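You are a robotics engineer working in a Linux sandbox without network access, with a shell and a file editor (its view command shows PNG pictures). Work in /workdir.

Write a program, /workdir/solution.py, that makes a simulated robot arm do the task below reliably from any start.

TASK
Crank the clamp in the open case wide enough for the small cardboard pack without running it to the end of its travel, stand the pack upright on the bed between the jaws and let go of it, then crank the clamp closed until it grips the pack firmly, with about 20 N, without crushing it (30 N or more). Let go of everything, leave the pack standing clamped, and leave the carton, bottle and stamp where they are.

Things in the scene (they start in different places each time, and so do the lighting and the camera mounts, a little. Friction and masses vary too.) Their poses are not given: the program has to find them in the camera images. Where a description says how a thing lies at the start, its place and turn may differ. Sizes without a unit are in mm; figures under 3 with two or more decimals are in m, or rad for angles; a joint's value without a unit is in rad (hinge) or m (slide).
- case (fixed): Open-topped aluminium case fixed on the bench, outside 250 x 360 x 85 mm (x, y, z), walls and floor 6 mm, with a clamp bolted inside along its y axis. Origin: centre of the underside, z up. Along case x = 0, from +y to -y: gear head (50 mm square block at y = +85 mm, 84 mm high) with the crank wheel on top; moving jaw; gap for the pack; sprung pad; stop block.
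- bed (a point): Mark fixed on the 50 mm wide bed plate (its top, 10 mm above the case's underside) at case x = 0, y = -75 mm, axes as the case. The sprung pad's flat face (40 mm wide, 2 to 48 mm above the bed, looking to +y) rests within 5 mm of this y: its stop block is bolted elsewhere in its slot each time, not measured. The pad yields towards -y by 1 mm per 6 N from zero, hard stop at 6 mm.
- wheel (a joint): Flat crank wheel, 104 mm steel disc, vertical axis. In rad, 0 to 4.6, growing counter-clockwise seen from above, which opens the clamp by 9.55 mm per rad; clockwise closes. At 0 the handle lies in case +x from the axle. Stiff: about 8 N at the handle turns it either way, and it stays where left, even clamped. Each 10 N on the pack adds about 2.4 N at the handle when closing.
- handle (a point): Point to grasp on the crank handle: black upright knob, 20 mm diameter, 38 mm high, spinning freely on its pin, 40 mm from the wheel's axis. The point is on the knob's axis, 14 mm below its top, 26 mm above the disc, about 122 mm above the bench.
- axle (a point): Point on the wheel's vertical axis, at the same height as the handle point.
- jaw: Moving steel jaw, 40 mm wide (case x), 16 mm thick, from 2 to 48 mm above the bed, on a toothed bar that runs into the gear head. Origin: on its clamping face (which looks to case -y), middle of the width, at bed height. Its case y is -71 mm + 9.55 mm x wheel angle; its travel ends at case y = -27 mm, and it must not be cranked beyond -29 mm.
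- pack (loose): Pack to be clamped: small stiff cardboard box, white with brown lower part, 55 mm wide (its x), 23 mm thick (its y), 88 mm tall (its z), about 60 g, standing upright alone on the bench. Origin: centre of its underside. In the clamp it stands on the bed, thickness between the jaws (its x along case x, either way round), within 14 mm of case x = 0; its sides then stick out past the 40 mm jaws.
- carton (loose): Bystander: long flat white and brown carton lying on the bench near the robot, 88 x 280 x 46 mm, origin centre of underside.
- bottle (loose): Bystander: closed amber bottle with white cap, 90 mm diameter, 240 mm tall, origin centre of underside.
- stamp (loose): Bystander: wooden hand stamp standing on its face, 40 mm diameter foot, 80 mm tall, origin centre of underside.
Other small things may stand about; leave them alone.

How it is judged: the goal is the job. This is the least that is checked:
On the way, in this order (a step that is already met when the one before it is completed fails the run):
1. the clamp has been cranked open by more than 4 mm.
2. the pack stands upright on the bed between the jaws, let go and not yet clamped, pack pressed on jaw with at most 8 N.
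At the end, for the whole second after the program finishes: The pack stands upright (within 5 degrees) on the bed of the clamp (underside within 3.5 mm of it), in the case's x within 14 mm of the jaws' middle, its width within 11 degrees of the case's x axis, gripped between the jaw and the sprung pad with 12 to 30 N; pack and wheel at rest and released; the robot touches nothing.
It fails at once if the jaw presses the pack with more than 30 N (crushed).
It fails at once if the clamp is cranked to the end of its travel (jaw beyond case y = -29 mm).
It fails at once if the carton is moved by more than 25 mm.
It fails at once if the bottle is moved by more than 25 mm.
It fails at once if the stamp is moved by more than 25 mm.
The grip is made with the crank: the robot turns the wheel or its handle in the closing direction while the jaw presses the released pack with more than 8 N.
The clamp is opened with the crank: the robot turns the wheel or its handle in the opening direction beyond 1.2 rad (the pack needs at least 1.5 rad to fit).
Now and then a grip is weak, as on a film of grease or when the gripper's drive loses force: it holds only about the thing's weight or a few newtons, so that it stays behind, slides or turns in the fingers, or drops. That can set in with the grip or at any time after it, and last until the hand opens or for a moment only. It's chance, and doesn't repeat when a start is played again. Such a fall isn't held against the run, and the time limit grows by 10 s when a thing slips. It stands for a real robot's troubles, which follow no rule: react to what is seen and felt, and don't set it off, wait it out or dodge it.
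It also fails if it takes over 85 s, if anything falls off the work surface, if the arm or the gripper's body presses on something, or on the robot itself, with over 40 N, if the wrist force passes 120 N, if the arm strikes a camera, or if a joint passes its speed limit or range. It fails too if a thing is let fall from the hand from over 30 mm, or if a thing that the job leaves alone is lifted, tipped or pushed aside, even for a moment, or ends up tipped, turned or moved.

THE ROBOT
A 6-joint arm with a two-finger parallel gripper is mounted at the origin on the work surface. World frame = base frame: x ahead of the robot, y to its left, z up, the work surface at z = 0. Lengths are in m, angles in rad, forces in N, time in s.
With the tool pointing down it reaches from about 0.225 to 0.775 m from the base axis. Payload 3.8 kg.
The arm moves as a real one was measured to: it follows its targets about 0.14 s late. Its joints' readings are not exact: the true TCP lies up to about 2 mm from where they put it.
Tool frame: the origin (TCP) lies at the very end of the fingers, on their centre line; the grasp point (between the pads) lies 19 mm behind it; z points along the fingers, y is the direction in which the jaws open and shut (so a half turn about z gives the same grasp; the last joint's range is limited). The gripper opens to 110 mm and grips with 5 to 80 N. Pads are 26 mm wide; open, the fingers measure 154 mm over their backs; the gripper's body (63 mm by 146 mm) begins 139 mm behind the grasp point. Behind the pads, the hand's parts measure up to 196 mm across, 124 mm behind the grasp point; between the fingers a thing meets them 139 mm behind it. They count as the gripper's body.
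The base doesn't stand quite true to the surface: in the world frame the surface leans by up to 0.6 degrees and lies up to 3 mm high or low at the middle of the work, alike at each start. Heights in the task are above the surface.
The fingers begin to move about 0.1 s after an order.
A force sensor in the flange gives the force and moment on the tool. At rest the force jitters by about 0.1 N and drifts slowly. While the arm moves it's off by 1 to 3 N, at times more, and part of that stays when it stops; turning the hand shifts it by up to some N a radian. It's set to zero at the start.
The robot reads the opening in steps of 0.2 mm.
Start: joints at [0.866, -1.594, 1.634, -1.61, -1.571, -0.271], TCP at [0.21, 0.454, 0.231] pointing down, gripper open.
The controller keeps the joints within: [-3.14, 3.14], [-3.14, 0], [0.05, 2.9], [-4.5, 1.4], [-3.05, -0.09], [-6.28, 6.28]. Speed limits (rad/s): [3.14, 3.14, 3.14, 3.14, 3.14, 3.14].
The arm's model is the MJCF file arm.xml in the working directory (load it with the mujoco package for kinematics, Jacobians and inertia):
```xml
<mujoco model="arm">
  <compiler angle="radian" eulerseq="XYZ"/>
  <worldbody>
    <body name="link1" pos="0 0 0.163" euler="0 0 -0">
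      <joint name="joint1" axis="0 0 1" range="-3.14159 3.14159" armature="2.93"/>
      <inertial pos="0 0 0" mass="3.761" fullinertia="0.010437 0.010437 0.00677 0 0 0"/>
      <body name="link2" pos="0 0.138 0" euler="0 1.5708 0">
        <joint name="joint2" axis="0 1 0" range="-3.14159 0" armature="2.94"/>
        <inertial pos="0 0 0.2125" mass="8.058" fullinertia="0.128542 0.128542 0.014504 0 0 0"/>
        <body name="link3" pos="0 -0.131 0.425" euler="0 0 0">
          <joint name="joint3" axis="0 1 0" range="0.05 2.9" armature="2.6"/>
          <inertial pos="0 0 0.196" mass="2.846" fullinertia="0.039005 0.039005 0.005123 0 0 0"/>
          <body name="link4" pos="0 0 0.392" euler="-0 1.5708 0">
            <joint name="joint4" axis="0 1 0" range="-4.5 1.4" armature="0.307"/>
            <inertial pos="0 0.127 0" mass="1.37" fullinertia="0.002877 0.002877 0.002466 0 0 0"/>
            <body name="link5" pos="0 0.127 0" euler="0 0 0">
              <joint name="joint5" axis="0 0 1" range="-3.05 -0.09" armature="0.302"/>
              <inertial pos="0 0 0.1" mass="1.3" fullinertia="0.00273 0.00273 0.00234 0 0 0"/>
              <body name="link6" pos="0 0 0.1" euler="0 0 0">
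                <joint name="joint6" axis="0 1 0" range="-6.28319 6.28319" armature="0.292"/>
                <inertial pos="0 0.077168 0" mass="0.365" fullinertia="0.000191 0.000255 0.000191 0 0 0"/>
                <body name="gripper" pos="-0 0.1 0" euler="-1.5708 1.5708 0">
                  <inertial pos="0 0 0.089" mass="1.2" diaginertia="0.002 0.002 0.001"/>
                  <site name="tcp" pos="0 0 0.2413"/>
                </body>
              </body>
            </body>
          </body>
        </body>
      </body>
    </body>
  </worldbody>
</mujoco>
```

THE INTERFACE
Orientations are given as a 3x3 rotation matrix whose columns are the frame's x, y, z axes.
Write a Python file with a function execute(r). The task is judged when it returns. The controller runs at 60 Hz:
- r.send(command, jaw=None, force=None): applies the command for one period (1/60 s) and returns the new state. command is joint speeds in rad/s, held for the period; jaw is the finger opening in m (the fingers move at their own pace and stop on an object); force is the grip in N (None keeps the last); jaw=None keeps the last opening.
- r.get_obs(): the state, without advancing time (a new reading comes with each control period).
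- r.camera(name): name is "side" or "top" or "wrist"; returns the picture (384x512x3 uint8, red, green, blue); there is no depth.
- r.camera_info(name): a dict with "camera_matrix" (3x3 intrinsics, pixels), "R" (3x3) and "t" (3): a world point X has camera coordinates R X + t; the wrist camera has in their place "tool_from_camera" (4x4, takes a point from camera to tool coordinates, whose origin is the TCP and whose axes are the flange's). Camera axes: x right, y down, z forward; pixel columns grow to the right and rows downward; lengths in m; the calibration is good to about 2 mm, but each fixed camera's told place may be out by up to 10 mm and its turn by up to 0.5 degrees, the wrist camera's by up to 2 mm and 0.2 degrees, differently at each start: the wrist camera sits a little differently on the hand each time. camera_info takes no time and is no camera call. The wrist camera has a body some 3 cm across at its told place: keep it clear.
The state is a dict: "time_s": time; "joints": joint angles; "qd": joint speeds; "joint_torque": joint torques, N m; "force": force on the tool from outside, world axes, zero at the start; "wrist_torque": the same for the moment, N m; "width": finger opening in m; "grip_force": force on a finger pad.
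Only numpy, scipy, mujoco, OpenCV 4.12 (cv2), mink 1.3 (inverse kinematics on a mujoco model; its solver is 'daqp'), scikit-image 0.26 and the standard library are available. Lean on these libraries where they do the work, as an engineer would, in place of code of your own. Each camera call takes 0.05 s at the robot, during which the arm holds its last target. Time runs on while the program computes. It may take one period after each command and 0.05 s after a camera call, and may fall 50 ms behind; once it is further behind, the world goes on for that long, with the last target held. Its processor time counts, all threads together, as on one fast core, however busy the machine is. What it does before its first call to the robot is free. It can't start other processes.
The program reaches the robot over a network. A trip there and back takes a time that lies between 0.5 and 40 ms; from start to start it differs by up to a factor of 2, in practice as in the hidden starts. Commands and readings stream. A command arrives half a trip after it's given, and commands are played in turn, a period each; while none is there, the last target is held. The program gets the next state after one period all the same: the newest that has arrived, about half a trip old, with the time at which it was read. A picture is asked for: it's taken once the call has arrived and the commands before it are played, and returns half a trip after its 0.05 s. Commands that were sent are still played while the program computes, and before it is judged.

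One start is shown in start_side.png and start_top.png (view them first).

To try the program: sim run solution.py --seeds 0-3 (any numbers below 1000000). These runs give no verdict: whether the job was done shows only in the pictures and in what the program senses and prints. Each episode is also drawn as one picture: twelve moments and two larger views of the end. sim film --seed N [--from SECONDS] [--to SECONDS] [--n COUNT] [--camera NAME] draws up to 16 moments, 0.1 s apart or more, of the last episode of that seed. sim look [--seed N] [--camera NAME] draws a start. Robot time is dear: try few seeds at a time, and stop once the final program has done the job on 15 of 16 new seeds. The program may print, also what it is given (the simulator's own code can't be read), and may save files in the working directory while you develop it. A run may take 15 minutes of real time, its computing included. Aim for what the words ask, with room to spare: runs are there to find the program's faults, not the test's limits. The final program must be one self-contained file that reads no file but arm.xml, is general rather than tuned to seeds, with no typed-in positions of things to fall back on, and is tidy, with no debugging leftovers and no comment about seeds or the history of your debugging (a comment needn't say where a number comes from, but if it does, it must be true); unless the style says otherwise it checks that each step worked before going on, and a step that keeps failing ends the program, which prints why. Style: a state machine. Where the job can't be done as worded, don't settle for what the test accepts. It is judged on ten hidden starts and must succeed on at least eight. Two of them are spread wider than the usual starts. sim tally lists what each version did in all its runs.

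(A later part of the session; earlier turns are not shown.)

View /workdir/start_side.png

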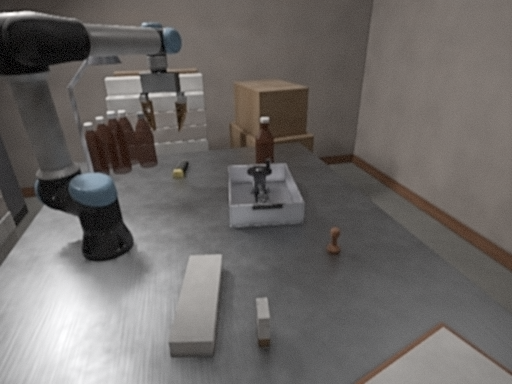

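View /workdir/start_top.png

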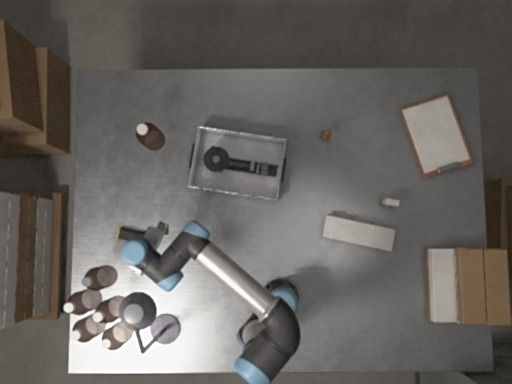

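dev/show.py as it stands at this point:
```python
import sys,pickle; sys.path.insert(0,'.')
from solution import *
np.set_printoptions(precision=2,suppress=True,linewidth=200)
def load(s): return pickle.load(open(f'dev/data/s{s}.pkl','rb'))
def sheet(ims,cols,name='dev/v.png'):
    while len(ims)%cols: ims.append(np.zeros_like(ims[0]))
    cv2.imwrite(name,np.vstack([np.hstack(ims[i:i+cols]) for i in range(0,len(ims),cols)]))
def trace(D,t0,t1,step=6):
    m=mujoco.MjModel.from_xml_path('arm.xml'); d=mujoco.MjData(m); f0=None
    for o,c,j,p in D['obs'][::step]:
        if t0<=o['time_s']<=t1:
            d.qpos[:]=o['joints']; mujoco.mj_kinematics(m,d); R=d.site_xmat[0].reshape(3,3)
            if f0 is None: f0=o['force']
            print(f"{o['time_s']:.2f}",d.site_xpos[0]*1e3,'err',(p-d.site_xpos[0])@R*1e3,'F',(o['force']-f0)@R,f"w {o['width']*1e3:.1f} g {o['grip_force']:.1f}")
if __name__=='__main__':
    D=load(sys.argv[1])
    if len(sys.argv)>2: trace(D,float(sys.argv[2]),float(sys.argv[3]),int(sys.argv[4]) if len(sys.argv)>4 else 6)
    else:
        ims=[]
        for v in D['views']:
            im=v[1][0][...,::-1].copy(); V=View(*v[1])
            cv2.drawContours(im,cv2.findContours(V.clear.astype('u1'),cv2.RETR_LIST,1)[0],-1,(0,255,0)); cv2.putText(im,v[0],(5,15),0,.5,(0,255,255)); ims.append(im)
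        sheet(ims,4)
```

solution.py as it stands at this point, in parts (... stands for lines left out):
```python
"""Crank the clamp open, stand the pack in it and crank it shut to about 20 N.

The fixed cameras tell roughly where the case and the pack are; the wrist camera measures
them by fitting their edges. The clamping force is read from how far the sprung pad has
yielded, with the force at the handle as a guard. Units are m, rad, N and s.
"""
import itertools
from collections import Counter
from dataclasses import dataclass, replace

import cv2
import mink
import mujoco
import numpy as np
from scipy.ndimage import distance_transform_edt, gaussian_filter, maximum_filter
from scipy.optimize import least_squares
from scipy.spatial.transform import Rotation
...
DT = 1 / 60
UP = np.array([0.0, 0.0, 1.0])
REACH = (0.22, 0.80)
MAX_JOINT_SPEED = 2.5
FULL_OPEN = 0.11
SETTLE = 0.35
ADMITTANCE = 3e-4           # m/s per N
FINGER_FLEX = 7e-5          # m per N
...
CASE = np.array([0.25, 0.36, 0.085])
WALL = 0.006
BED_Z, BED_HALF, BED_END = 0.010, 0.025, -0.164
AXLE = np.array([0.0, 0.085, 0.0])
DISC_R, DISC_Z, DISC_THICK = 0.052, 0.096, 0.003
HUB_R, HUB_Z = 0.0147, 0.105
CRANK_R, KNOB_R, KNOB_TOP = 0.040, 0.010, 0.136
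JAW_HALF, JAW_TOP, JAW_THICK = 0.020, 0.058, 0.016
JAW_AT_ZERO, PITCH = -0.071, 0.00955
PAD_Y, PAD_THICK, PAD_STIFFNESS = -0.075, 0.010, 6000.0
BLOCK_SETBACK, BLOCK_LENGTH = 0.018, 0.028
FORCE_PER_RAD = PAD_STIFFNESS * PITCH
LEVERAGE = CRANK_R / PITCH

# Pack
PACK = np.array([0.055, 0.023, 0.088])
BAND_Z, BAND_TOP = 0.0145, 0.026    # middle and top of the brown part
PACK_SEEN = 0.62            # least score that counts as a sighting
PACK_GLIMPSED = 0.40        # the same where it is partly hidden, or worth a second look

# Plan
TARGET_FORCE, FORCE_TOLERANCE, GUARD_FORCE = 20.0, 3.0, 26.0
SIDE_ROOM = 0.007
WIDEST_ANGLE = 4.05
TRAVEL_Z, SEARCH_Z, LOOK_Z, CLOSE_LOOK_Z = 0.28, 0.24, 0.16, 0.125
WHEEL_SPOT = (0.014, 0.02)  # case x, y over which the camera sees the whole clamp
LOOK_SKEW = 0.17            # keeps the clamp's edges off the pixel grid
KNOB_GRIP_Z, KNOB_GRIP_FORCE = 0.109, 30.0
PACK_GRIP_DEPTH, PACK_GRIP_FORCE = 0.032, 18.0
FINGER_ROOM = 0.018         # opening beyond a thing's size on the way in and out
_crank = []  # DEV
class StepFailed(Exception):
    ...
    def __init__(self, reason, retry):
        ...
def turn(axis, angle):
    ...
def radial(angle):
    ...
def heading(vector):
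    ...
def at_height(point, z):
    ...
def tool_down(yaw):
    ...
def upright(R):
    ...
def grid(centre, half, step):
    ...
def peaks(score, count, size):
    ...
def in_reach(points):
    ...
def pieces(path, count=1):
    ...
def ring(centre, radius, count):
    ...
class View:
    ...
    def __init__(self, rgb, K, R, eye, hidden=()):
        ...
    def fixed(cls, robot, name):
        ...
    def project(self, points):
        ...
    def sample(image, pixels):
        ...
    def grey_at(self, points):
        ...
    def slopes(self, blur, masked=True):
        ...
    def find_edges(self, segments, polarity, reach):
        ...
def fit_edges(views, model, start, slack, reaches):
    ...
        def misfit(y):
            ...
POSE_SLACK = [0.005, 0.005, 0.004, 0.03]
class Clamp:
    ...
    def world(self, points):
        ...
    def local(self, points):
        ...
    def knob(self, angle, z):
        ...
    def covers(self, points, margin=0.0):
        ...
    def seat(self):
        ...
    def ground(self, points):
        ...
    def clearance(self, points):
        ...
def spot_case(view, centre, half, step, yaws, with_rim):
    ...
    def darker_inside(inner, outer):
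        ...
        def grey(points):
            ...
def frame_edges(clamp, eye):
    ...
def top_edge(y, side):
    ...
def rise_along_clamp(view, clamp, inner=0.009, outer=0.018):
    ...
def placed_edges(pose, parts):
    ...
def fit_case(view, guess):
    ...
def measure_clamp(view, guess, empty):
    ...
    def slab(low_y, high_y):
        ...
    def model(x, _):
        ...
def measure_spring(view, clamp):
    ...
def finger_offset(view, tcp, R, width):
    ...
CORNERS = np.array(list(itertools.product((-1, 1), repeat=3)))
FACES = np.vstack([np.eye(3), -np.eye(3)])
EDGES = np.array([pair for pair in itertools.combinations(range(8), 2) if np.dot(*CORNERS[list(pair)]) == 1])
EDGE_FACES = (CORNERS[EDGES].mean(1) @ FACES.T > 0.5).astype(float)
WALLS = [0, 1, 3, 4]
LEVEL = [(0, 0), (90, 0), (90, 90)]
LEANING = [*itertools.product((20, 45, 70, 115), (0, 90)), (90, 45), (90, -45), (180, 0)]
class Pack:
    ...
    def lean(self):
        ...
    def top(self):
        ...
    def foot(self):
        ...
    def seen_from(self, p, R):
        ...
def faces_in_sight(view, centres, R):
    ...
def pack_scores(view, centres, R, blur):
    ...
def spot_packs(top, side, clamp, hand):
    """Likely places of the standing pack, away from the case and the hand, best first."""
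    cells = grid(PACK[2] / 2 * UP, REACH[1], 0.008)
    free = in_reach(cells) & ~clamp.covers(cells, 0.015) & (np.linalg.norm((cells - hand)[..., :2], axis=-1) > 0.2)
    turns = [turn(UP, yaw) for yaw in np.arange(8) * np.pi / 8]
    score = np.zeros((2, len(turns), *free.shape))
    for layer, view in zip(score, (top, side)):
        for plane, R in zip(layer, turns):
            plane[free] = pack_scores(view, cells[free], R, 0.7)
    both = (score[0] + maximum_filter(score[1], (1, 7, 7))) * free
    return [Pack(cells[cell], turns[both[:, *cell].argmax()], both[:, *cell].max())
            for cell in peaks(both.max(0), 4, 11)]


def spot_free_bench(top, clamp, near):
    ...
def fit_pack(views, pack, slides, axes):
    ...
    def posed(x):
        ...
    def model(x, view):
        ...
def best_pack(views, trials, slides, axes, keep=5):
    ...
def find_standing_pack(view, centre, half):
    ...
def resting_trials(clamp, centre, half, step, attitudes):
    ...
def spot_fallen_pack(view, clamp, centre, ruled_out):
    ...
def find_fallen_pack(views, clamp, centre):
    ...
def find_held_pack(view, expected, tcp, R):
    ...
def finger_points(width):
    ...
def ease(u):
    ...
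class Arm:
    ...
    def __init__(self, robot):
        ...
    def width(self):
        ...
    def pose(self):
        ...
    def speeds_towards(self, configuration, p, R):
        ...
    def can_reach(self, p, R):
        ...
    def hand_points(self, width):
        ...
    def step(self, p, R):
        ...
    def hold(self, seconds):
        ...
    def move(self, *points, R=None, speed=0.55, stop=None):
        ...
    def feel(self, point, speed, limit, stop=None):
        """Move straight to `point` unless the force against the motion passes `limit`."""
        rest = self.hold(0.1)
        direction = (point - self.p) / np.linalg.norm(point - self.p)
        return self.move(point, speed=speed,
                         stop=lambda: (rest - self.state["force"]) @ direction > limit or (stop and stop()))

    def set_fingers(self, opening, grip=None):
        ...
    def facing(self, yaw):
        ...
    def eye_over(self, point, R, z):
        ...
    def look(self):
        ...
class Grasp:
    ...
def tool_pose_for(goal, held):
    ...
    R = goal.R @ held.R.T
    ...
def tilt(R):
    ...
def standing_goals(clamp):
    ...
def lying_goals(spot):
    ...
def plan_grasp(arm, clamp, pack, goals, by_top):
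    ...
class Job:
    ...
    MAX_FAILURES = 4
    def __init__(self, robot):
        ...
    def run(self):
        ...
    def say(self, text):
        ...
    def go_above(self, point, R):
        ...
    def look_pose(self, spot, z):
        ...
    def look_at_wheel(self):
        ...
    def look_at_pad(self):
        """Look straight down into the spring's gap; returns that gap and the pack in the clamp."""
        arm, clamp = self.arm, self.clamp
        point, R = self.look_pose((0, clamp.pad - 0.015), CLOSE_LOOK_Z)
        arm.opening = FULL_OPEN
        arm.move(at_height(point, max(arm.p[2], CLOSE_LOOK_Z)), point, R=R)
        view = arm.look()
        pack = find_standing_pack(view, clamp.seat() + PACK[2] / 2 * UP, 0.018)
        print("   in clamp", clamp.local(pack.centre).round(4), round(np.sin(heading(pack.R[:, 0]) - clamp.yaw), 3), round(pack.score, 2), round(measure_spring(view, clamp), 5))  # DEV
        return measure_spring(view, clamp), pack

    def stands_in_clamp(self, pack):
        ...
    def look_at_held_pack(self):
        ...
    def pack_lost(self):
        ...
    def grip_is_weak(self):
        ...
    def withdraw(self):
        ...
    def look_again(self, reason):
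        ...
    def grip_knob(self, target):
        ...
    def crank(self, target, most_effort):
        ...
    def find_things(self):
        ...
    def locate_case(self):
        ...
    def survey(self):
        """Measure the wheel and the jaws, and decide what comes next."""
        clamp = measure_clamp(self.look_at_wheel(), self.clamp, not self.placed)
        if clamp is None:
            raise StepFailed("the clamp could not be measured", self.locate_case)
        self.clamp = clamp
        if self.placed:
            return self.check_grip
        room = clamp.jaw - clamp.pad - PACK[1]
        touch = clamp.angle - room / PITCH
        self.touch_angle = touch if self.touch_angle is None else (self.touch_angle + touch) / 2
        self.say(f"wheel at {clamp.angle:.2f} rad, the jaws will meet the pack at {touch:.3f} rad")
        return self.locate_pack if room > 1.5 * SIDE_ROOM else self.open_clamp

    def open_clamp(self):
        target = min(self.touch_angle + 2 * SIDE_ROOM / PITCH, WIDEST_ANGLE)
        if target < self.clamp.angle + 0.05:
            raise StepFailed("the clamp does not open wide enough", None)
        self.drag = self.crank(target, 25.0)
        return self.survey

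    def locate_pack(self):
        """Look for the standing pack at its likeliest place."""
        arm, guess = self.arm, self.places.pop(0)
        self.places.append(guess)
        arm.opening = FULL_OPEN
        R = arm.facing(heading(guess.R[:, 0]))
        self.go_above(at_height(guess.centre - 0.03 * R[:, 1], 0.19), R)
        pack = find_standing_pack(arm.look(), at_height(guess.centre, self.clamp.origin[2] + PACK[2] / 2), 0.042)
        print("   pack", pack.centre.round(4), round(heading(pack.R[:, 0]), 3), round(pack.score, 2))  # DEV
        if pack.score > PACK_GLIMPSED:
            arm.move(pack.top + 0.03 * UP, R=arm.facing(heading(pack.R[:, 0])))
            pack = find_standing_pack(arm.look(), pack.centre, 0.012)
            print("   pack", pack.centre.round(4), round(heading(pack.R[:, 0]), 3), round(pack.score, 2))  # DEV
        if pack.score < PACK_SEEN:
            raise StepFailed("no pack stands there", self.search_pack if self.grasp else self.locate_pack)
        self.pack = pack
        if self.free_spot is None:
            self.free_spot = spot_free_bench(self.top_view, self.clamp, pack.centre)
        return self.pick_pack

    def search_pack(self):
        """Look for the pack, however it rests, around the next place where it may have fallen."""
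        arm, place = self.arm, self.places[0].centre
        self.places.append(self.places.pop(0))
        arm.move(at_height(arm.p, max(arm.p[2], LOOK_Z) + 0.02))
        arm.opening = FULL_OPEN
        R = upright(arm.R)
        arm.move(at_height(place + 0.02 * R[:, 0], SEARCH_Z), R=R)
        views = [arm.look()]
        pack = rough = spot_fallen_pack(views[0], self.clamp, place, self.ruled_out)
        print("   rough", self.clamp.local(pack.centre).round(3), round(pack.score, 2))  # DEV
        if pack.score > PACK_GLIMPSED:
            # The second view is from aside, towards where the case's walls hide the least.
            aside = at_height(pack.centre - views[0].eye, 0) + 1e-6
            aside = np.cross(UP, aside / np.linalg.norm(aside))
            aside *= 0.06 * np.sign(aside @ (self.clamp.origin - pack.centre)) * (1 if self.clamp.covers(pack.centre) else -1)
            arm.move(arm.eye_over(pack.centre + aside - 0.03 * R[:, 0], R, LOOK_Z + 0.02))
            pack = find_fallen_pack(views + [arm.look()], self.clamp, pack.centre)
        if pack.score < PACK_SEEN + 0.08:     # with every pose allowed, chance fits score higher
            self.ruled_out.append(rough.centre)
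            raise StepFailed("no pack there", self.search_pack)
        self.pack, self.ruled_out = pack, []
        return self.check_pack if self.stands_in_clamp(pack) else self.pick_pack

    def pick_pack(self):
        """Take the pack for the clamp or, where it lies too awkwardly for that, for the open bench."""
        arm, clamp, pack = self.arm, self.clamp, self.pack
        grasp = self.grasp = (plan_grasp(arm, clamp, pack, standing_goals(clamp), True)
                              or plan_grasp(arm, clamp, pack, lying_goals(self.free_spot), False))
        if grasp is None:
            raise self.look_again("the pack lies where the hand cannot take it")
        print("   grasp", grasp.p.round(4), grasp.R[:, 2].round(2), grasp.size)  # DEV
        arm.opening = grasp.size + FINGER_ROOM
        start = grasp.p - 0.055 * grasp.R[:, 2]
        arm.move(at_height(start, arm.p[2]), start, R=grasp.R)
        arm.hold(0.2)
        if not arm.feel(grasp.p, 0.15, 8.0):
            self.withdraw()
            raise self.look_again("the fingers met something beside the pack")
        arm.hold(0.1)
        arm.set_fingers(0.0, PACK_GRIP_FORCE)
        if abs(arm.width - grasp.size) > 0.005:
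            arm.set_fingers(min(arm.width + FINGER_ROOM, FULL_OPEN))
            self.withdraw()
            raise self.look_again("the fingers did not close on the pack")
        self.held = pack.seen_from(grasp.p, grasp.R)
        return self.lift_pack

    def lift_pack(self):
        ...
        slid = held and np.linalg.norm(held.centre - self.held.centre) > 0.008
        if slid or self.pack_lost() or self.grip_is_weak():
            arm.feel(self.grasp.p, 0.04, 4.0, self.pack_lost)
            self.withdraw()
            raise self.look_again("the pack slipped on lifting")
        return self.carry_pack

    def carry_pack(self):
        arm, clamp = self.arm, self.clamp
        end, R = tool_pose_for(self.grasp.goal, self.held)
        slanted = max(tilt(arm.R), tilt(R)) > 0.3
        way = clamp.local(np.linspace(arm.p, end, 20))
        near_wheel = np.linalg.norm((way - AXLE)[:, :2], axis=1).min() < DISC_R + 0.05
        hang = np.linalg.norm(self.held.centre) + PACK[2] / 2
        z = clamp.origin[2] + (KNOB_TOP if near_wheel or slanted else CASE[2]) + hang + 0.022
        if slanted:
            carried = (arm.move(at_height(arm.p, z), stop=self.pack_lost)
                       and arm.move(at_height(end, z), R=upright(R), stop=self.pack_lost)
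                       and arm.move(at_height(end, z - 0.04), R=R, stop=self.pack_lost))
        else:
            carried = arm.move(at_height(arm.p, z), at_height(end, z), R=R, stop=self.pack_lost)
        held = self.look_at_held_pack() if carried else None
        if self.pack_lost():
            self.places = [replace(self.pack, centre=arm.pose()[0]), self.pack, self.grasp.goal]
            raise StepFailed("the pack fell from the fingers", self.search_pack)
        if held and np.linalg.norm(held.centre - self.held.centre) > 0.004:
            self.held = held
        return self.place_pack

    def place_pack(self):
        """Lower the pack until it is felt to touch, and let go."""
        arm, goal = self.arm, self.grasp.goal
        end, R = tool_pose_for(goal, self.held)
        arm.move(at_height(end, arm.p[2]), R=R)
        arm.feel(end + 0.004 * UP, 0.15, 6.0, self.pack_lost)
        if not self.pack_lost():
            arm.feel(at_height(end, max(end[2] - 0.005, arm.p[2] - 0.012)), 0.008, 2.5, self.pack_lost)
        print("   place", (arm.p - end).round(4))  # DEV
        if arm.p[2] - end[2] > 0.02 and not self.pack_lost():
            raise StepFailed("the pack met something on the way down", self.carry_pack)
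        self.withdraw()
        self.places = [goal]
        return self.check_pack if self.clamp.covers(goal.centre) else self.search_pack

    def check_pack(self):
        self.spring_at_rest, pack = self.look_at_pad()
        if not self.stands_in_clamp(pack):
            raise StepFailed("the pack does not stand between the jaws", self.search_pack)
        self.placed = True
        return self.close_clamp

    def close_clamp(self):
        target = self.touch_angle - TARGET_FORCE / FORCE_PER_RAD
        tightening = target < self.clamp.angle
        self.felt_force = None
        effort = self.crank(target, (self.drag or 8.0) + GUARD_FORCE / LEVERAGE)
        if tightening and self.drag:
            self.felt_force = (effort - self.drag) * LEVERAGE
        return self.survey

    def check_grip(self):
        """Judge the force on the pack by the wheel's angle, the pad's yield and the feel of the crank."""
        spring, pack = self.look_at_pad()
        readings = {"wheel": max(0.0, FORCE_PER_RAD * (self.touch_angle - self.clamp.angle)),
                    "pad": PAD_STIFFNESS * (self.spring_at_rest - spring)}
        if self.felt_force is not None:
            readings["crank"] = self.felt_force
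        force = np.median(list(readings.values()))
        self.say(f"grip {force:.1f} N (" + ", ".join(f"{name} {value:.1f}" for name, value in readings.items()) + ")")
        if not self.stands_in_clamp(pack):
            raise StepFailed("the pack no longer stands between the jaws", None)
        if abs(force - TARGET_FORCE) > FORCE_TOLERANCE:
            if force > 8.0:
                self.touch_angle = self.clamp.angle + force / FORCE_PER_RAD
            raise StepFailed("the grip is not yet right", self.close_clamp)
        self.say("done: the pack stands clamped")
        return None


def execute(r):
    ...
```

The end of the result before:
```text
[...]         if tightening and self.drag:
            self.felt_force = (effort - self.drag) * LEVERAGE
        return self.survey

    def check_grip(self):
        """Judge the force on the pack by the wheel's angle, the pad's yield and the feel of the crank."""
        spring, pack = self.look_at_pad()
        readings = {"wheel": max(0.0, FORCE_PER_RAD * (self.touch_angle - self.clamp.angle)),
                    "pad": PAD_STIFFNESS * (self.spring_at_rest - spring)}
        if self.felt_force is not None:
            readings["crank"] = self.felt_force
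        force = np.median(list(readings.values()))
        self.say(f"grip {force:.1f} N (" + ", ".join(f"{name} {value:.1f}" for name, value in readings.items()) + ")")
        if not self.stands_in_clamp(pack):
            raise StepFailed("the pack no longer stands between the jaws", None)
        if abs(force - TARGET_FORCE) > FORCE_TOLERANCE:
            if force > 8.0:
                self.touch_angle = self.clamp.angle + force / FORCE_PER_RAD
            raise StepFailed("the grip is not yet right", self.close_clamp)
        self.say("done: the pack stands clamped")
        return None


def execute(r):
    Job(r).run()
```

```bash
cd /workdir; python - <<'E'
exec(open('dev/ed.py').read())
rep("PACK_SEEN = 0.62","\n# Plan",'''PACK_GLIMPSED = 0.40        # least score of a pack that is partly hidden, or worth a second look
PACK_SEEN = 0.62            # ... of a pack that stands alone
PACK_SURE = 0.70            # ... of a pack among other edges, or in an unknown pose
''')
sub("        if pack.score < PACK_SEEN + 0.08:     # with every pose allowed, chance fits score higher\n","        if pack.score < PACK_SURE:\n")
sub('''    return [Pack(cells[cell], turns[both[:, *cell].argmax()], both[:, *cell].max())
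            for cell in peaks(both.max(0), 4, 11)]
''','''    packs = [Pack(cells[i, j], turns[both[:, i, j].argmax()], both[:, i, j].max()) for i, j in peaks(both.max(0), 3, 11)]
    return [pack for pack in packs if pack.score >= 0.75 * packs[0].score]
''')
sub('''        self.places.append(guess)
''','''        self.places.append(replace(guess, R=turn(UP, 0.8) @ guess.R))     # a next look there is from another side
''')
sub("+ hang + 0.022","+ hang + 0.028")
rep("        if not self.pack_lost():\n            arm.feel(at_height(end, max","        self.withdraw()\n        self.places = [goal]",'''        if arm.p[2] - end[2] > PACK_GRIP_DEPTH + 0.004 and not self.pack_lost():
            raise StepFailed("the pack met something on the way down", self.carry_pack)
        lowest, free = end[2] - 0.005, True
        while free and arm.p[2] > lowest + 0.001 and not self.pack_lost():
            free = arm.feel(at_height(end, max(lowest, arm.p[2] - 0.010)), 0.008, 2.5, self.pack_lost)
        print("   place", (arm.p - end).round(4))  # DEV
''')
sub('''    def check_pack(self):
        self.spring_at_rest, pack = self.look_at_pad()
        if not self.stands_in_clamp(pack):
''','''    def check_pack(self):
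        """See that the pack stands between the jaws, and note the spring's gap without load."""
        self.spring_at_rest, pack = self.look_at_pad()
        sure = pack.score > PACK_SURE or self.stands_in_clamp(self.pack)
        if not (sure and self.stands_in_clamp(pack)):
''')
sub("force = np.median(list(readings.values()))","force = statistics.median_high(readings.values())")
sub("import itertools\n","import itertools\nimport statistics\n")
sub("    def carry_pack(self):\n",'''    def carry_pack(self):
        """Bring the pack above its goal, and see how it now sits in the fingers."""
''')
sub("    def open_clamp(self):\n",'''    def open_clamp(self):
        """Crank until the pack has room on both sides, well short of the end of the travel."""
''')
sub("    def close_clamp(self):\n",'''    def close_clamp(self):
        """Crank to the angle at which the pad's spring gives the target force."""
''')
sub("(self.drag or 8.0)","(self.drag or NOMINAL_DRAG)")
sub("LEVERAGE = CRANK_R / PITCH\n","LEVERAGE = CRANK_R / PITCH\nNOMINAL_DRAG = 8.0\n")
rep("            # The second view is from aside","            arm.move(arm.eye_over(pack.centre + aside",'''            # The second view is from aside, where the case's walls hide the least.
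            aside = 0.06 * radial(heading(pack.centre - views[0].eye) + np.pi / 2)
            if (aside @ (self.clamp.origin - pack.centre) > 0) != self.clamp.covers(pack.centre):
                aside = -aside
''')
sub("        return measure_spring(view, clamp), pack\n","        return measure_spring(view, clamp), pack\n")
sub('''        """Move straight to `point` unless the force against the motion passes `limit`."""''','''        """Move straight to `point`; returns False if the force against the motion passed `limit`."""''')
sub("the jaws will meet the pack at {touch:.3f} rad","the jaws will meet the pack at {touch:.2f} rad")
sub('''yielded, with the force at the handle as a guard. Units are m, rad, N and s.''','''yielded, from the wheel's angle and from the force at the knob, which also guards against
crushing. A pack that slips or falls is looked for and taken again. Units: m, rad, N, s.''')
sub('''The clamping force is read from how far the sprung pad has
yielded''','''The clamping force is read from how far the sprung pad has
yielded''')
save()
E
cp solution.py dev/solution_dev.py; grep -v "# DEV" dev/solution_dev.py > solution.py; sed -n '1,/^class Arm/p' solution.py; awk 'length>120{print FNR": "length}' solution.py
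```

```bash
cd /workdir; for s in $(seq 500 559); do sim look --seed $s --camera top | awk '{print $2}' | xargs -I{} mv {} dev/looks/top_$s.png; done; python - <<'E'
import sys; sys.path.insert(0,'dev')
from show import *
I=load(0)['infos']['top']; R=[]
for s in range(500,560):
    c,sc=spot_case(View(cv2.imread(f'dev/looks/top_{s}.png')[...,::-1],I['camera_matrix'],I['R'],-I['R'].T@I['t']),np.zeros(3),REACH[1],.005,np.radians(np.arange(0,360,2)),True); R.append([*c.origin[:2],c.yaw,sc])
R=np.array(R); print(R.min(0),R.max(0),np.sort(R[:,3])[:5])
for s in (4,6,7,8,9,10):
    v=[v for v in load(s)['views'] if v[0]=='survey'][1]; c=Clamp(**[v for v in load(s)['views'] if v[0]=='locate_pack'][0][2]); print('empty clamp pack score',round(find_standing_pack(View(*v[1]),c.seat()+.044*UP,.018).score,2))
E
```

```text
"""Crank the clamp open, stand the pack in it and crank it shut to about 20 N.

The fixed cameras tell roughly where the case and the pack are; the wrist camera measures
them by fitting their edges. The clamping force is read from how far the sprung pad has
yielded, from the wheel's angle and from the force at the knob, which also guards against
crushing. A pack that slips or falls is looked for and taken again. Units: m, rad, N, s.
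"""
import itertools
import statistics
from collections import Counter
from dataclasses import dataclass, replace

import cv2
import mink
import mujoco
import numpy as np
from scipy.ndimage import distance_transform_edt, gaussian_filter, maximum_filter
from scipy.optimize import least_squares
from scipy.spatial.transform import Rotation

cv2.setNumThreads(1)

# Robot
DT = 1 / 60
UP = np.array([0.0, 0.0, 1.0])
REACH = (0.22, 0.80)
MAX_JOINT_SPEED = 2.5
FULL_OPEN = 0.11
SETTLE = 0.35
ADMITTANCE = 3e-4           # m/s per N
FINGER_FLEX = 7e-5          # m per N

# Case and clamp, in the case's frame
CASE = np.array([0.25, 0.36, 0.085])
WALL = 0.006
BED_Z, BED_HALF, BED_END = 0.010, 0.025, -0.164
AXLE = np.array([0.0, 0.085, 0.0])
DISC_R, DISC_Z, DISC_THICK = 0.052, 0.096, 0.003
HUB_R, HUB_Z = 0.0147, 0.105
CRANK_R, KNOB_R, KNOB_TOP = 0.040, 0.010, 0.136
JAW_HALF, JAW_TOP, JAW_THICK = 0.020, 0.058, 0.016
JAW_AT_ZERO, PITCH = -0.071, 0.00955
PAD_Y, PAD_THICK, PAD_STIFFNESS = -0.075, 0.010, 6000.0
BLOCK_SETBACK, BLOCK_LENGTH = 0.018, 0.028
FORCE_PER_RAD = PAD_STIFFNESS * PITCH
LEVERAGE = CRANK_R / PITCH
NOMINAL_DRAG = 8.0

# Pack
PACK = np.array([0.055, 0.023, 0.088])
BAND_Z, BAND_TOP = 0.0145, 0.026    # middle and top of the brown part
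PACK_GLIMPSED = 0.40        # least score of a pack that is partly hidden, or worth a second look
PACK_SEEN = 0.62            # ... of a pack that stands alone
PACK_SURE = 0.70            # ... of a pack among other edges, or in an unknown pose

# Plan
TARGET_FORCE, FORCE_TOLERANCE, GUARD_FORCE = 20.0, 3.0, 26.0
SIDE_ROOM = 0.007
WIDEST_ANGLE = 4.05
TRAVEL_Z, SEARCH_Z, LOOK_Z, CLOSE_LOOK_Z = 0.28, 0.24, 0.16, 0.125
WHEEL_SPOT = (0.014, 0.02)  # case x, y over which the camera sees the whole clamp
LOOK_SKEW = 0.17            # keeps the clamp's edges off the pixel grid
KNOB_GRIP_Z, KNOB_GRIP_FORCE = 0.109, 30.0
PACK_GRIP_DEPTH, PACK_GRIP_FORCE = 0.032, 18.0
FINGER_ROOM = 0.018         # opening beyond a thing's size on the way in and out


class StepFailed(Exception):
    """A step did not work; the state machine goes on with the state `retry`."""

    def __init__(self, reason, retry):
        super().__init__(reason)
        self.retry = retry


# ---------------------------------------------------------------- geometry

def turn(axis, angle):
    return Rotation.from_rotvec(np.multiply(axis, angle)).as_matrix()


def radial(angle):
    angle = np.asarray(angle, float)
    return np.stack([np.cos(angle), np.sin(angle), np.zeros_like(angle)], -1)


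def heading(vector):
    return np.arctan2(vector[1], vector[0])


def at_height(point, z):
    return np.array([point[0], point[1], z])


def tool_down(yaw):
    return turn(UP, yaw) @ np.diag([1.0, -1.0, -1.0])


def upright(R):
    """The tool pointing down, by the shortest turn from R."""
    return Rotation.align_vectors(-UP, R[:, 2])[0].as_matrix() @ R


def grid(centre, half, step):
    t = np.arange(-half, half + step / 2, step)
    x, y = np.meshgrid(t, t, indexing="ij")
    return np.stack([x, y, np.zeros_like(x)], -1) + centre


def peaks(score, count, size):
    found = np.argwhere(score == maximum_filter(score, size))
    return [tuple(i) for i in found[np.argsort(-score[tuple(found.T)])[:count]]]


def in_reach(points):
    distance = np.linalg.norm(points[..., :2], axis=-1)
    return (distance > REACH[0]) & (distance < REACH[1]) & (points[..., 0] > 0.1)


def pieces(path, count=1):
    """Segments (n, 2, 3) along a polyline, `count` of them to each leg."""
    path = np.asarray(path, float)
    t = np.linspace(0, 1, count + 1)[:, None]
    points = path[:-1, None] + t * np.diff(path, axis=0)[:, None]
    return np.stack([points[:, :-1], points[:, 1:]], 2).reshape(-1, 2, 3)


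def ring(centre, radius, count):
    return pieces(centre + radius * radial(np.linspace(0, 2 * np.pi, count + 1)))


# ---------------------------------------------------------------- pictures

class View:
    """A picture with its camera; brightness and brownness are logarithmic, so that
    their steps do not depend on the lighting."""

    def __init__(self, rgb, K, R, eye, hidden=()):
        self.K, self.R, self.eye = K, R, eye
        log = np.log(rgb.astype(np.float32) + 12)
        self.grey = cv2.GaussianBlur(log.mean(2), (0, 0), 0.7)
        self.brown = cv2.GaussianBlur(log[..., 0] - log[..., 2], (0, 0), 1.0)
        self.clear = np.zeros_like(self.grey)
        self.clear[3:-3, 3:-3] = 1
        for solid in hidden:
            outline = cv2.convexHull(self.project(solid).astype(np.int32))
            cv2.fillConvexPoly(self.clear, outline, 0)
            cv2.polylines(self.clear, [outline], True, 0, 5)
        self.tones = np.dstack([self.grey, self.brown, self.clear])
        self.known_slopes = {}

    @classmethod
    def fixed(cls, robot, name):
        info = robot.camera_info(name)
        return cls(robot.camera(name), info["camera_matrix"], info["R"], -info["R"].T @ info["t"])

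    def project(self, points):
        h = (points - self.eye) @ (self.K @ self.R).T
        return h[..., :2] / h[..., 2:]

    @staticmethod
    def sample(image, pixels):
        flat = pixels.reshape(-1, 2).astype(np.float32)
        rows = np.pad(flat, ((0, -len(flat) % 1024), (0, 0))).reshape(-1, 1024, 2)
        values = cv2.remap(image, rows, None, cv2.INTER_LINEAR, borderMode=cv2.BORDER_REPLICATE)
        channels = image.shape[2:]
        return values.reshape(-1, *channels)[:len(flat)].reshape(pixels.shape[:-1] + channels)

    def grey_at(self, points):
        return self.sample(self.grey, self.project(points))

    def slopes(self, blur, masked=True):
        """Image gradients of brightness and brownness as four channels."""
        if (blur, masked) not in self.known_slopes:
            smooth = cv2.GaussianBlur(self.tones[..., :2], (0, 0), blur) * np.float32(blur + 0.7)
            both = [cv2.Sobel(smooth, -1, dx, 1 - dx, scale=1 / 8) for dx in (1, 0)]
            self.known_slopes[blur, masked] = np.dstack(both) * (self.clear[..., None] if masked else 1)
        return self.known_slopes[blur, masked]

    def find_edges(self, segments, polarity, reach):
        """The strongest edge within `reach` pixels of each segment: pixel, normal, weight.

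        Polarity is 1 where the segment's right, seen from above, is the brighter side,
        -1 where its left is, and 0 where either may be."""
        ends = self.project(segments)
        along, middle = ends[:, 1] - ends[:, 0], ends.mean(1)
        length = np.linalg.norm(along, axis=1)
        normal = along[:, ::-1] * [-1, 1] / (length[:, None] + 1e-9)
        offsets = np.arange(-reach - 0.5, reach + 0.6, 0.125)
        line = ends[:, :1] + np.linspace(0.15, 0.85, 5)[:, None] * along[:, None]
        profile = self.sample(self.tones, line[:, :, None] + offsets[:, None] * normal[:, None, None]).mean(1)
        step = profile[:, 8:] - profile[:, :-8]
        strength = np.where(polarity[:, None] == 0, np.hypot(step[..., 0], step[..., 1]),
                            step[..., 0] * polarity[:, None])
        best = strength.argmax(1)
        usable = (best > 0) & (best < strength.shape[1] - 1) & (profile[..., 2].min(1) > 0.99) & (length > 2)
        weight = usable * np.clip((strength.max(1) - 0.015) / 0.06, 0, 1)
        return middle + offsets[4:-4][best, None] * normal, normal, weight


def fit_edges(views, model, start, slack, reaches):
    """Fit the parameters x of `model(x, view)`, which gives segments and polarities, to views.

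    `slack` is the spread of each parameter about `start`. Also returns the share of the
    segments on which an edge was found."""
    x = start = np.array(start, float)
    for reach in reaches:
        found = [view.find_edges(*model(x, view), reach) for view in views]
        pixel, normal, weight = (np.concatenate(column) for column in zip(*found))

        def misfit(y):
            middles = np.concatenate([view.project(model(y, view)[0]).mean(1) for view in views])
            return ((middles - pixel) * normal).sum(1)

        x = least_squares(lambda y: np.r_[weight * misfit(y), 0.3 * (y - start) / slack], x,
                          x_scale=slack, loss="cauchy", f_scale=max(0.4, reach / 5), max_nfev=8).x
    return x, np.mean((weight > 0.2) & (np.abs(misfit(x)) < 1.0))


# ---------------------------------------------------------------- seeing the clamp

POSE_SLACK = [0.005, 0.005, 0.004, 0.03]


@dataclass
class Clamp:
    origin: np.ndarray
    yaw: float
    angle: float = 0.0
    jaw: float = JAW_AT_ZERO
    pad: float = PAD_Y

    def world(self, points):
        return np.asarray(points) @ turn(UP, self.yaw).T + self.origin

    def local(self, points):
        return (points - self.origin) @ turn(UP, self.yaw)

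    def knob(self, angle, z):
        return self.world(AXLE + CRANK_R * radial(angle) + z * UP)

    def covers(self, points, margin=0.0):
        return (np.abs(self.local(points)[..., :2]) < CASE[:2] / 2 + margin).all(-1)

    def seat(self):
        """Where the pack's foot belongs while the clamp is open."""
        return self.world([0, (self.jaw + self.pad) / 2, BED_Z])

    def ground(self, points):
        """Height of the bench, the case's floor or the bed under `points`."""
        on_bed = np.abs(self.local(points)[..., 0]) < BED_HALF
        return self.origin[2] + self.covers(points) * np.where(on_bed, BED_Z, WALL)

    def clearance(self, points):
        """The least distance from `points` to the bench, the case and the clamp."""
        x, y, z = CASE * [0.5, 0.5, 1]
        solids = [((0, 9), (-9, 9), 0), ((0, x), (-y, y), WALL), ((x - WALL, x), (-y, y), z),
                  ((0, x), (y - WALL, y), z), ((0, x), (-y, WALL - y), z),
                  ((0, 0.06), (y, y + 0.02), 0.07), ((0, 0.06), (-y - 0.02, -y), 0.07),
                  ((0, BED_HALF), (BED_END, AXLE[1]), BED_Z), ((0, 0.008), (self.jaw, AXLE[1]), 0.045),
                  ((0, JAW_HALF), (self.jaw, self.jaw + JAW_THICK), JAW_TOP),
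                  ((0, 0.022), (self.pad - BLOCK_SETBACK - BLOCK_LENGTH, self.pad), JAW_TOP),
                  ((0, DISC_R), (AXLE[1] - DISC_R, AXLE[1] + DISC_R), KNOB_TOP)]
        low = np.array([(xs[0], ys[0], -9) for xs, ys, _ in solids])
        high = np.array([(xs[1], ys[1], top) for xs, ys, top in solids])
        local = self.local(points).reshape(-1, 1, 3)
        local[..., 0] = np.abs(local[..., 0])
        return np.linalg.norm(local - np.clip(local, low, high), axis=-1).min()


def spot_case(view, centre, half, step, yaws, with_rim):
    """Search for the dark disc with the dark bed beside it; returns the clamp and a score."""
    cells = grid(at_height(centre, DISC_Z), half + 1.3 * DISC_R, step)
    flat = view.grey_at(cells)
    spokes = radial(np.arange(12) * np.pi / 6)[:, :2]

    def darker_inside(inner, outer):
        inside, outside = (np.array([np.roll(flat, shift, (0, 1)) for shift in np.rint(spokes * radius / step).astype(int)])
                           for radius in (inner, outer))
        return np.tanh((outside - inside) / 0.2).mean(0)

    disc = 0.65 * darker_inside(DISC_R - 2 * step, DISC_R + 2 * step) - 0.35 * darker_inside(HUB_R - 2 * step, HUB_R + 2 * step)
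    disc = gaussian_filter(disc, 1) * (np.abs(cells - centre)[..., :2] < half).all(-1)
    bed = np.array([[s, y, BED_Z] for s in (-1, 1) for y in (-0.15, -0.03, -0.015, 0.0, 0.015)])
    sides = np.array([[-1, 0, 0], [1, 0, 0], [0, -1, 0], [0, 1, 0]])[:, None]
    rim = (sides + np.linspace(-0.85, 0.85, 8)[:, None] * sides[..., [1, 0, 2]]) * (CASE / 2 - 0.003) + CASE * UP
    turns = Rotation.from_rotvec(np.outer(yaws, UP)).as_matrix().transpose(0, 2, 1)
    found = []
    for cell in peaks(disc, 25, 9):
        axle = at_height(cells[cell], 0)

        def grey(points):
            return view.grey_at((points.reshape(-1, 3) - AXLE) @ turns + axle)

        beside, on = (grey(bed * [BED_HALF + s * 2 * step, 1, 1]) for s in (1, -1))
        cues = [np.full(len(yaws), disc[cell]), np.tanh((beside - on) / 0.2).mean(1)]
        if with_rim:
            ridge = 2 * grey(rim) - grey(rim + 0.007 * sides) - grey(rim - 0.007 * sides)
            cues.append(np.tanh(np.abs(ridge) / 0.3).mean(1))
        score = np.mean(cues, 0)
        near = score > score.max() - 0.02
        yaw = heading(radial(yaws[near]).sum(0))
        found.append((Clamp(axle - turn(UP, yaw) @ AXLE, yaw), score.max()))
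    return max(found, key=lambda f: f[1])


def frame_edges(clamp, eye):
    """Edges of the parts that never move, each with its polarity."""
    disc = ring(AXLE + DISC_Z * UP, DISC_R, 32)
    middle = disc.mean(1)
    facing = ((clamp.local(eye) - middle) * (middle - AXLE))[:, :2].sum(1) > 0
    disc[facing, :, 2] -= DISC_THICK
    side = np.array([[BED_HALF, -0.04, BED_Z], [BED_HALF, 0.02, BED_Z]])
    end = [[s * BED_HALF, y, BED_Z] for s, y in ((-1, -0.14), (-1, BED_END), (1, BED_END), (1, -0.14))]
    return [(disc, 1), (ring(AXLE + HUB_Z * UP, HUB_R, 12), -1),
            (pieces(side, 6), 1), (pieces(side[::-1] * [-1, 1, 1], 6), 1), (pieces(end, 2), 1)]


def top_edge(y, side):
    """A long top edge of the jaw or of the pad, on its +y or -y side."""
    return pieces([[s * side * 0.9 * JAW_HALF, y, JAW_TOP] for s in (1, -1)], 5)


def rise_along_clamp(view, clamp, inner=0.009, outer=0.018):
    """The step in brightness towards +y at the height of the jaws' tops, as a function of y.

    It is taken on the two strips inner < |x| < outer, relative to their mean brightness."""
    ys = np.arange(-0.14, 0.0, 0.00005)
    xs = np.outer((-1, 1), np.linspace(inner, outer, 10)).ravel()
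    points = np.stack(np.broadcast_arrays(xs, ys[:, None], JAW_TOP), -1)
    profile = np.exp(view.grey_at(clamp.world(points))).mean(1)
    profile = gaussian_filter(profile / profile.mean(), 5)
    return lambda y: np.interp(y + 0.0006, ys, profile) - np.interp(y - 0.0006, ys, profile)


def placed_edges(pose, parts):
    """World segments and polarities of `parts` for a pose (x, y, z, yaw) of the case."""
    return (Clamp(pose[:3], pose[3]).world(np.concatenate([edges for edges, _ in parts])),
            np.concatenate([np.full(len(edges), polarity) for edges, polarity in parts]))


def fit_case(view, guess):
    """The case's pose from a wrist view; None if the edges do not fit."""
    frame = frame_edges(guess, view.eye)
    pose, on_edge = fit_edges([view], lambda x, _: placed_edges(x, frame), [*guess.origin, guess.yaw],
                              POSE_SLACK, (8, 4, 2))
    return replace(guess, origin=pose[:3], yaw=pose[3]) if on_edge > 0.62 else None


def measure_clamp(view, guess, empty):
    """Wheel angle, jaw and, if the clamp is empty, pad from a wrist view; None if they do not fit."""
    clamp = fit_case(view, guess)
    if clamp is None:
        return None
    rise = rise_along_clamp(view, clamp)

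    def slab(low_y, high_y):
        return np.tanh(rise(low_y) / 0.3) - np.tanh(rise(high_y) / 0.3)

    angles = np.arange(-0.1, 4.7, 0.01)
    jaws = JAW_AT_ZERO + PITCH * angles
    knobs = clamp.knob(angles, KNOB_TOP)[:, None]
    spokes = radial(np.arange(24) * np.pi / 12)
    outline = view.grey_at(knobs + (KNOB_R + 0.001) * spokes) - view.grey_at(knobs + (KNOB_R - 0.001) * spokes)
    knob_score = np.tanh(np.abs(outline) / 0.2).mean(1)
    jaw_score = slab(jaws, jaws + JAW_THICK) if empty else -2 * np.tanh(rise(jaws + JAW_THICK) / 0.3)
    k = np.argmax(3 * knob_score + maximum_filter(jaw_score, 25))
    jaw = jaws[np.argmax(jaw_score - 9 * (np.abs(angles - angles[k]) > 0.2))]
    pad = guess.pad
    if empty:
        pads = np.arange(PAD_Y - 0.007, min(PAD_Y + 0.007, jaw + 0.001), 0.0001)
        block = pads - BLOCK_SETBACK
        pad = pads[np.argmax(slab(pads - PAD_THICK, pads) + 0.5 * slab(block - BLOCK_LENGTH, block))]
    frame = frame_edges(clamp, view.eye)

    def model(x, _):
        knob = ring(AXLE + CRANK_R * radial(x[4]) + KNOB_TOP * UP, KNOB_R, 12)
        slabs = [top_edge(x[5] + JAW_THICK, 1)]
        if empty:
            slabs += [top_edge(x[5], -1), top_edge(x[6], 1), top_edge(x[6] - PAD_THICK, -1)]
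        return placed_edges(x, frame + [(knob, 0), (np.concatenate(slabs), -1)])

    x, on_edge = fit_edges([view], model, [*clamp.origin, clamp.yaw, angles[k], jaw, pad],
                           POSE_SLACK + [0.05, 0.002, 0.002], (2, 1.5))
    mismatch = x[5] - JAW_AT_ZERO - PITCH * x[4]
    return Clamp(x[:3], *x[3:]) if on_edge > 0.62 and abs(mismatch) < 0.0025 else None


def measure_spring(view, clamp):
    """The gap between the pad's back and the stop block, from a view straight down on it."""
    rise = rise_along_clamp(view, clamp, 0.0, 0.007)
    blocks = clamp.pad - BLOCK_SETBACK + np.arange(-0.003, 0.003, 0.00005)
    block = blocks[np.argmax(-rise(blocks) + 0.5 * rise(blocks - BLOCK_LENGTH))]
    backs = block + np.arange(0.0015, BLOCK_SETBACK - PAD_THICK + 0.0015, 0.00005)
    return backs[np.argmax(rise(backs))] - block


def finger_offset(view, tcp, R, width):
    """How far along the tool's y the finger tips appear from where they are known to be."""
    shifts = np.arange(-0.005, 0.005, 0.0001)
    step = 0
    for side in (-1, 1):
        for s in (-1, 1):
            ys = side * (width / 2 + s * 0.0007) + shifts[:, None]
            points = np.stack(np.broadcast_arrays(np.linspace(-0.006, 0.006, 9), ys, 0.0), -1)
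            step = step + s * view.sample(view.brown, view.project(points @ R.T + tcp)).mean(1)
    return shifts[np.argmax(step)] if step.max() > 0.15 else 0.0


# ---------------------------------------------------------------- seeing the pack

CORNERS = np.array(list(itertools.product((-1, 1), repeat=3)))
FACES = np.vstack([np.eye(3), -np.eye(3)])
EDGES = np.array([pair for pair in itertools.combinations(range(8), 2) if np.dot(*CORNERS[list(pair)]) == 1])
EDGE_FACES = (CORNERS[EDGES].mean(1) @ FACES.T > 0.5).astype(float)
WALLS = [0, 1, 3, 4]
LEVEL = [(0, 0), (90, 0), (90, 90)]
LEANING = [*itertools.product((20, 45, 70, 115), (0, 90)), (90, 45), (90, -45), (180, 0)]


@dataclass
class Pack:
    centre: np.ndarray
    R: np.ndarray
    score: float = 0.0

    @property
    def lean(self):
        return np.arccos(np.clip(self.R[2, 2], -1, 1))

    @property
    def top(self):
        return self.centre + self.R[:, 2] * PACK[2] / 2

    @property
    def foot(self):
        return self.centre - self.R[:, 2] * PACK[2] / 2

    def seen_from(self, p, R):
        return Pack((self.centre - p) @ R, R.T @ self.R, self.score)


def faces_in_sight(view, centres, R):
    """For each face, the cosine of the angle it is seen under; 0 if it is turned away."""
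    sight = (view.eye - centres) @ R
    cosine = (sight @ FACES.T - np.abs(FACES) @ PACK / 2) / np.linalg.norm(sight, axis=-1, keepdims=True)
    return np.maximum(cosine, 0)


def pack_scores(view, centres, R, blur):
    """How much the picture looks like the pack at each of `centres` (n, 3), turned by R."""
    sight = faces_in_sight(view, centres, R)
    corners = view.project(centres[:, None] + (CORNERS * PACK / 2) @ R.T).astype(np.float32)
    start = corners[:, EDGES[:, 0], None]
    along = corners[:, EDGES[:, 1], None] - start
    length = np.hypot(along[..., 0], along[..., 1]) + np.float32(1e-6)
    ux, uy = along[..., 0] / length, along[..., 1] / length
    pixels = start + np.float32([0.15, 0.5, 0.85])[:, None] * along
    gx, bx, gy, by = np.moveaxis(view.sample(view.slopes(blur), pixels), -1, 0)
    across = np.hypot(gy * ux - gx * uy, by * ux - bx * uy)
    edge = np.tanh((across - 1.5 * np.abs(gx * ux + gy * uy)).clip(0) / 0.04).mean(-1)
    weight = np.choose(((sight > 0) @ EDGE_FACES.T).astype(int), (0, 1, 0.4)) * length[..., 0]
    weight *= 0.3 + 0.7 * view.sample(view.clear, pixels[:, :, 1])
    outline = ((np.sqrt(edge) * weight).sum(1) / (weight.sum(1) + 1e-6)) ** 2    # a missing edge costs dearly

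    heights = np.array([BAND_Z, 0.042, 0.072]) - PACK[2] / 2
    spots = (FACES[WALLS] * PACK / 2)[:, None] + heights[:, None] * UP
    grey, brown, clear = np.moveaxis(view.sample(view.tones, view.project(centres[:, None, None] + spots @ R.T)), -1, 0)
    browner = brown[..., 0] - brown[..., 1:].max(-1) + 0.15 * (grey[..., 1:].min(-1) - grey[..., 0]).clip(None, 0.5)
    weight = sight[:, WALLS] * (0.5, 1, 0.5, 1) * clear.min(-1)
    band = (np.tanh(browner / 0.2) * weight).sum(1) / (weight.sum(1) + 0.1)
    return outline * (1 + 0.7 * band)


def spot_packs(top, side, clamp, hand):
    """Likely places of the standing pack, away from the case and the hand, best first."""
    cells = grid(PACK[2] / 2 * UP, REACH[1], 0.008)
    free = in_reach(cells) & ~clamp.covers(cells, 0.015) & (np.linalg.norm((cells - hand)[..., :2], axis=-1) > 0.2)
    turns = [turn(UP, yaw) for yaw in np.arange(8) * np.pi / 8]
    score = np.zeros((2, len(turns), *free.shape))
    for layer, view in zip(score, (top, side)):
        for plane, R in zip(layer, turns):
            plane[free] = pack_scores(view, cells[free], R, 0.7)
    both = (score[0] + maximum_filter(score[1], (1, 7, 7))) * free
    packs = [Pack(cells[i, j], turns[both[:, i, j].argmax()], both[:, i, j].max()) for i, j in peaks(both.max(0), 3, 11)]
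    return [pack for pack in packs if pack.score >= 0.75 * packs[0].score]


def spot_free_bench(top, clamp, near):
    """The middle of the largest featureless patch of bench near a place and within easy reach."""
    step = 0.005
    cells = grid(at_height(near, clamp.origin[2]), 0.3, step)
    busy = np.linalg.norm(top.sample(top.slopes(0.7), top.project(cells)), axis=-1) > 0.04
    room = distance_transform_edt(~(busy | clamp.covers(cells, 0.04))) * step
    distance = np.linalg.norm(cells, axis=-1)
    room *= (distance > 0.42) & (distance < 0.68) & (np.linalg.norm((cells - near)[..., :2], axis=-1) < 0.2)
    return cells[peaks(room, 1, 3)[0]]


def fit_pack(views, pack, slides, axes):
    """Refine a pack's pose by moving it along `slides` and turning it about `axes`."""
    segments = {}
    for view in views:
        seen = faces_in_sight(view, pack.centre, pack.R) > 0.02
        segments[view] = np.concatenate([pieces(CORNERS[edge] * PACK / 2, 4) for edge in EDGES[EDGE_FACES @ seen > 0]])

    def posed(x):
        return Pack(pack.centre + x[:len(slides)] @ np.array(slides), turn(x[len(slides):] @ np.array(axes), 1) @ pack.R)

    def model(x, view):
        moved = posed(x)
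        return segments[view] @ moved.R.T + moved.centre, np.zeros(len(segments[view]))

    slack = [0.005] * len(slides) + [0.1] * len(axes)
    best = posed(fit_edges(views, model, np.zeros(len(slack)), slack, (5, 3, 2))[0])
    return replace(best, score=np.mean([pack_scores(view, best.centre[None], best.R, 1.0) for view in views]))


def best_pack(views, trials, slides, axes, keep=5):
    """The best fit among `trials`, which are pairs of centres (n, 3) and a rotation."""
    found = []
    for centres, R in trials:
        scores = np.mean([pack_scores(view, centres, R, 2.0) for view in views], 0)
        found.append(Pack(centres[scores.argmax()], R, scores.max()))
    found.sort(key=lambda pack: -pack.score)
    return max((fit_pack(views, pack, slides, axes) for pack in found[:keep]), key=lambda pack: pack.score)


def find_standing_pack(view, centre, half):
    centres = grid(centre, half, 0.003).reshape(-1, 3)
    trials = [(centres, turn(UP, yaw)) for yaw in np.arange(24) * np.pi / 24]
    return best_pack([view], trials, np.eye(3)[:2], [UP])


def resting_trials(clamp, centre, half, step, attitudes):
    """Poses about `centre` that touch the ground, for attitudes (tip, roll) in degrees."""
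    cells = grid(at_height(centre, 0), half, step).reshape(-1, 3)
    ground = clamp.ground(cells)
    for tip, roll in attitudes:
        tipped = turn([0, 1, 0], np.radians(tip)) @ turn(UP, np.radians(roll))
        centres = cells + np.outer(ground + np.abs(tipped[2]) @ PACK / 2, UP)
        for yaw in np.arange(24 if tip % 180 else 12) * np.pi / 12:
            yield centres, turn(UP, yaw) @ tipped


def spot_fallen_pack(view, clamp, centre, ruled_out):
    """The likeliest place of the pack in a wide view, away from places already ruled out."""
    found = []
    for attitude in LEVEL:
        trials = list(resting_trials(clamp, centre, 0.15, 0.006, [attitude]))
        centres = trials[0][0]
        scores = np.array([pack_scores(view, centres, R, 3.0) for _, R in trials])
        for place in ruled_out:
            scores[:, np.linalg.norm((centres - place)[:, :2], axis=1) < 0.04] = 0
        side = round(np.sqrt(len(centres)))
        for row, column in peaks(scores.max(0).reshape(side, side), 4, 9):
            cell = row * side + column
            found.append(fit_pack([view], Pack(centres[cell], trials[scores[:, cell].argmax()][1]), np.eye(3)[:2], [UP]))
    return max(found, key=lambda pack: pack.score)


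def find_fallen_pack(views, clamp, centre):
    """The pack near `centre`, standing, lying or leaning; it takes two views to tell these apart."""
    level = max((best_pack(views, resting_trials(clamp, centre, 0.04, 0.004, [attitude]), np.eye(3)[:2], [UP], keep=2)
                 for attitude in LEVEL), key=lambda pack: pack.score)
    free = fit_pack(views, level, np.eye(3), np.eye(3))
    if free.score < 0.9:
        leaning = best_pack(views, resting_trials(clamp, centre, 0.03, 0.005, LEANING), np.eye(3), np.eye(3), keep=8)
        free = max(free, leaning, key=lambda pack: pack.score)
    return free if free.score > level.score + 0.08 else level


def find_held_pack(view, expected, tcp, R):
    """The pack between the fingers, where it may have slid or turned from `expected`.

    The fingers fix its sides, so it is found by the edges that run from finger to finger."""
    across, normal, along = R.T
    shifts = np.array([a * across + b * along for a in np.arange(-0.010, 0.0101, 0.001)
                       for b in np.arange(-0.004, 0.0301, 0.001)])
    size = np.abs(normal @ expected.R) @ PACK
    edges = EDGES[np.abs(np.diff(CORNERS[EDGES], axis=1)[:, 0] @ expected.R.T @ normal) > 1]
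    middles = CORNERS[edges].mean(1) * PACK / 2
    rim = middles[middles[:, 2] < 0] + BAND_TOP * UP
    middles = np.vstack([middles, rim])
    faces = np.isclose(middles @ FACES.T, np.abs(FACES) @ PACK / 2)
    span = np.outer(np.linspace(-0.3, 0.3, 5), size * normal)
    pivot = tcp - along * PACK_GRIP_DEPTH / 2
    found = []
    for angle in np.radians(np.arange(-20, 20.1, 1.0)):
        T = turn(normal, angle)
        centres, turned = pivot + T @ (expected.centre - pivot) + shifts, T @ expected.R
        seen = (faces_in_sight(view, centres, turned) > 0.02) @ faces.T
        pixels = view.project(centres[:, None, None] + (middles @ turned.T)[:, None] + span)
        slope = view.sample(view.slopes(0.7, masked=False), pixels).mean(2)
        score = (np.tanh(np.hypot(slope[..., 2], 2 * slope[..., 3]) / 0.1) * seen).sum(1) / 4
        score -= np.linalg.norm(shifts * [15, 15, 2], axis=1) + 0.7 * abs(angle)    # it slips mostly downwards
        found.append(Pack(centres[score.argmax()], turned, score.max()))
    return max(found, key=lambda pack: pack.score)


# ---------------------------------------------------------------- the arm

def finger_points(width):
    """Points on both fingers and their carriers, in the tool's frame."""
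    return np.array([[x, side * (width / 2 + y), -back] for back in np.arange(0, 0.151, 0.006)
                     for x in np.linspace(-1, 1, 3) * (0.012 + 0.04 * back)
                     for y in (0, 0.002 + 0.33 * back) for side in (-1, 1)])


def ease(u):
    u = np.clip(u, 0, 1)
    return u ** 3 * (10 - 15 * u + 6 * u * u)


class Arm:
278: 124
282: 128
485: 121
508: 121
558: 121
760: 121
769: 121
```

```text
[ 0.41 -0.07 -0.35  0.74] [0.65 0.22 0.35 0.9 ] [0.74 0.74 0.75 0.75 0.76]
empty clamp pack score 0.54
empty clamp pack score 0.46
empty clamp pack score 0.58
empty clamp pack score 0.71
empty clamp pack score 0.49
empty clamp pack score 0.63
```

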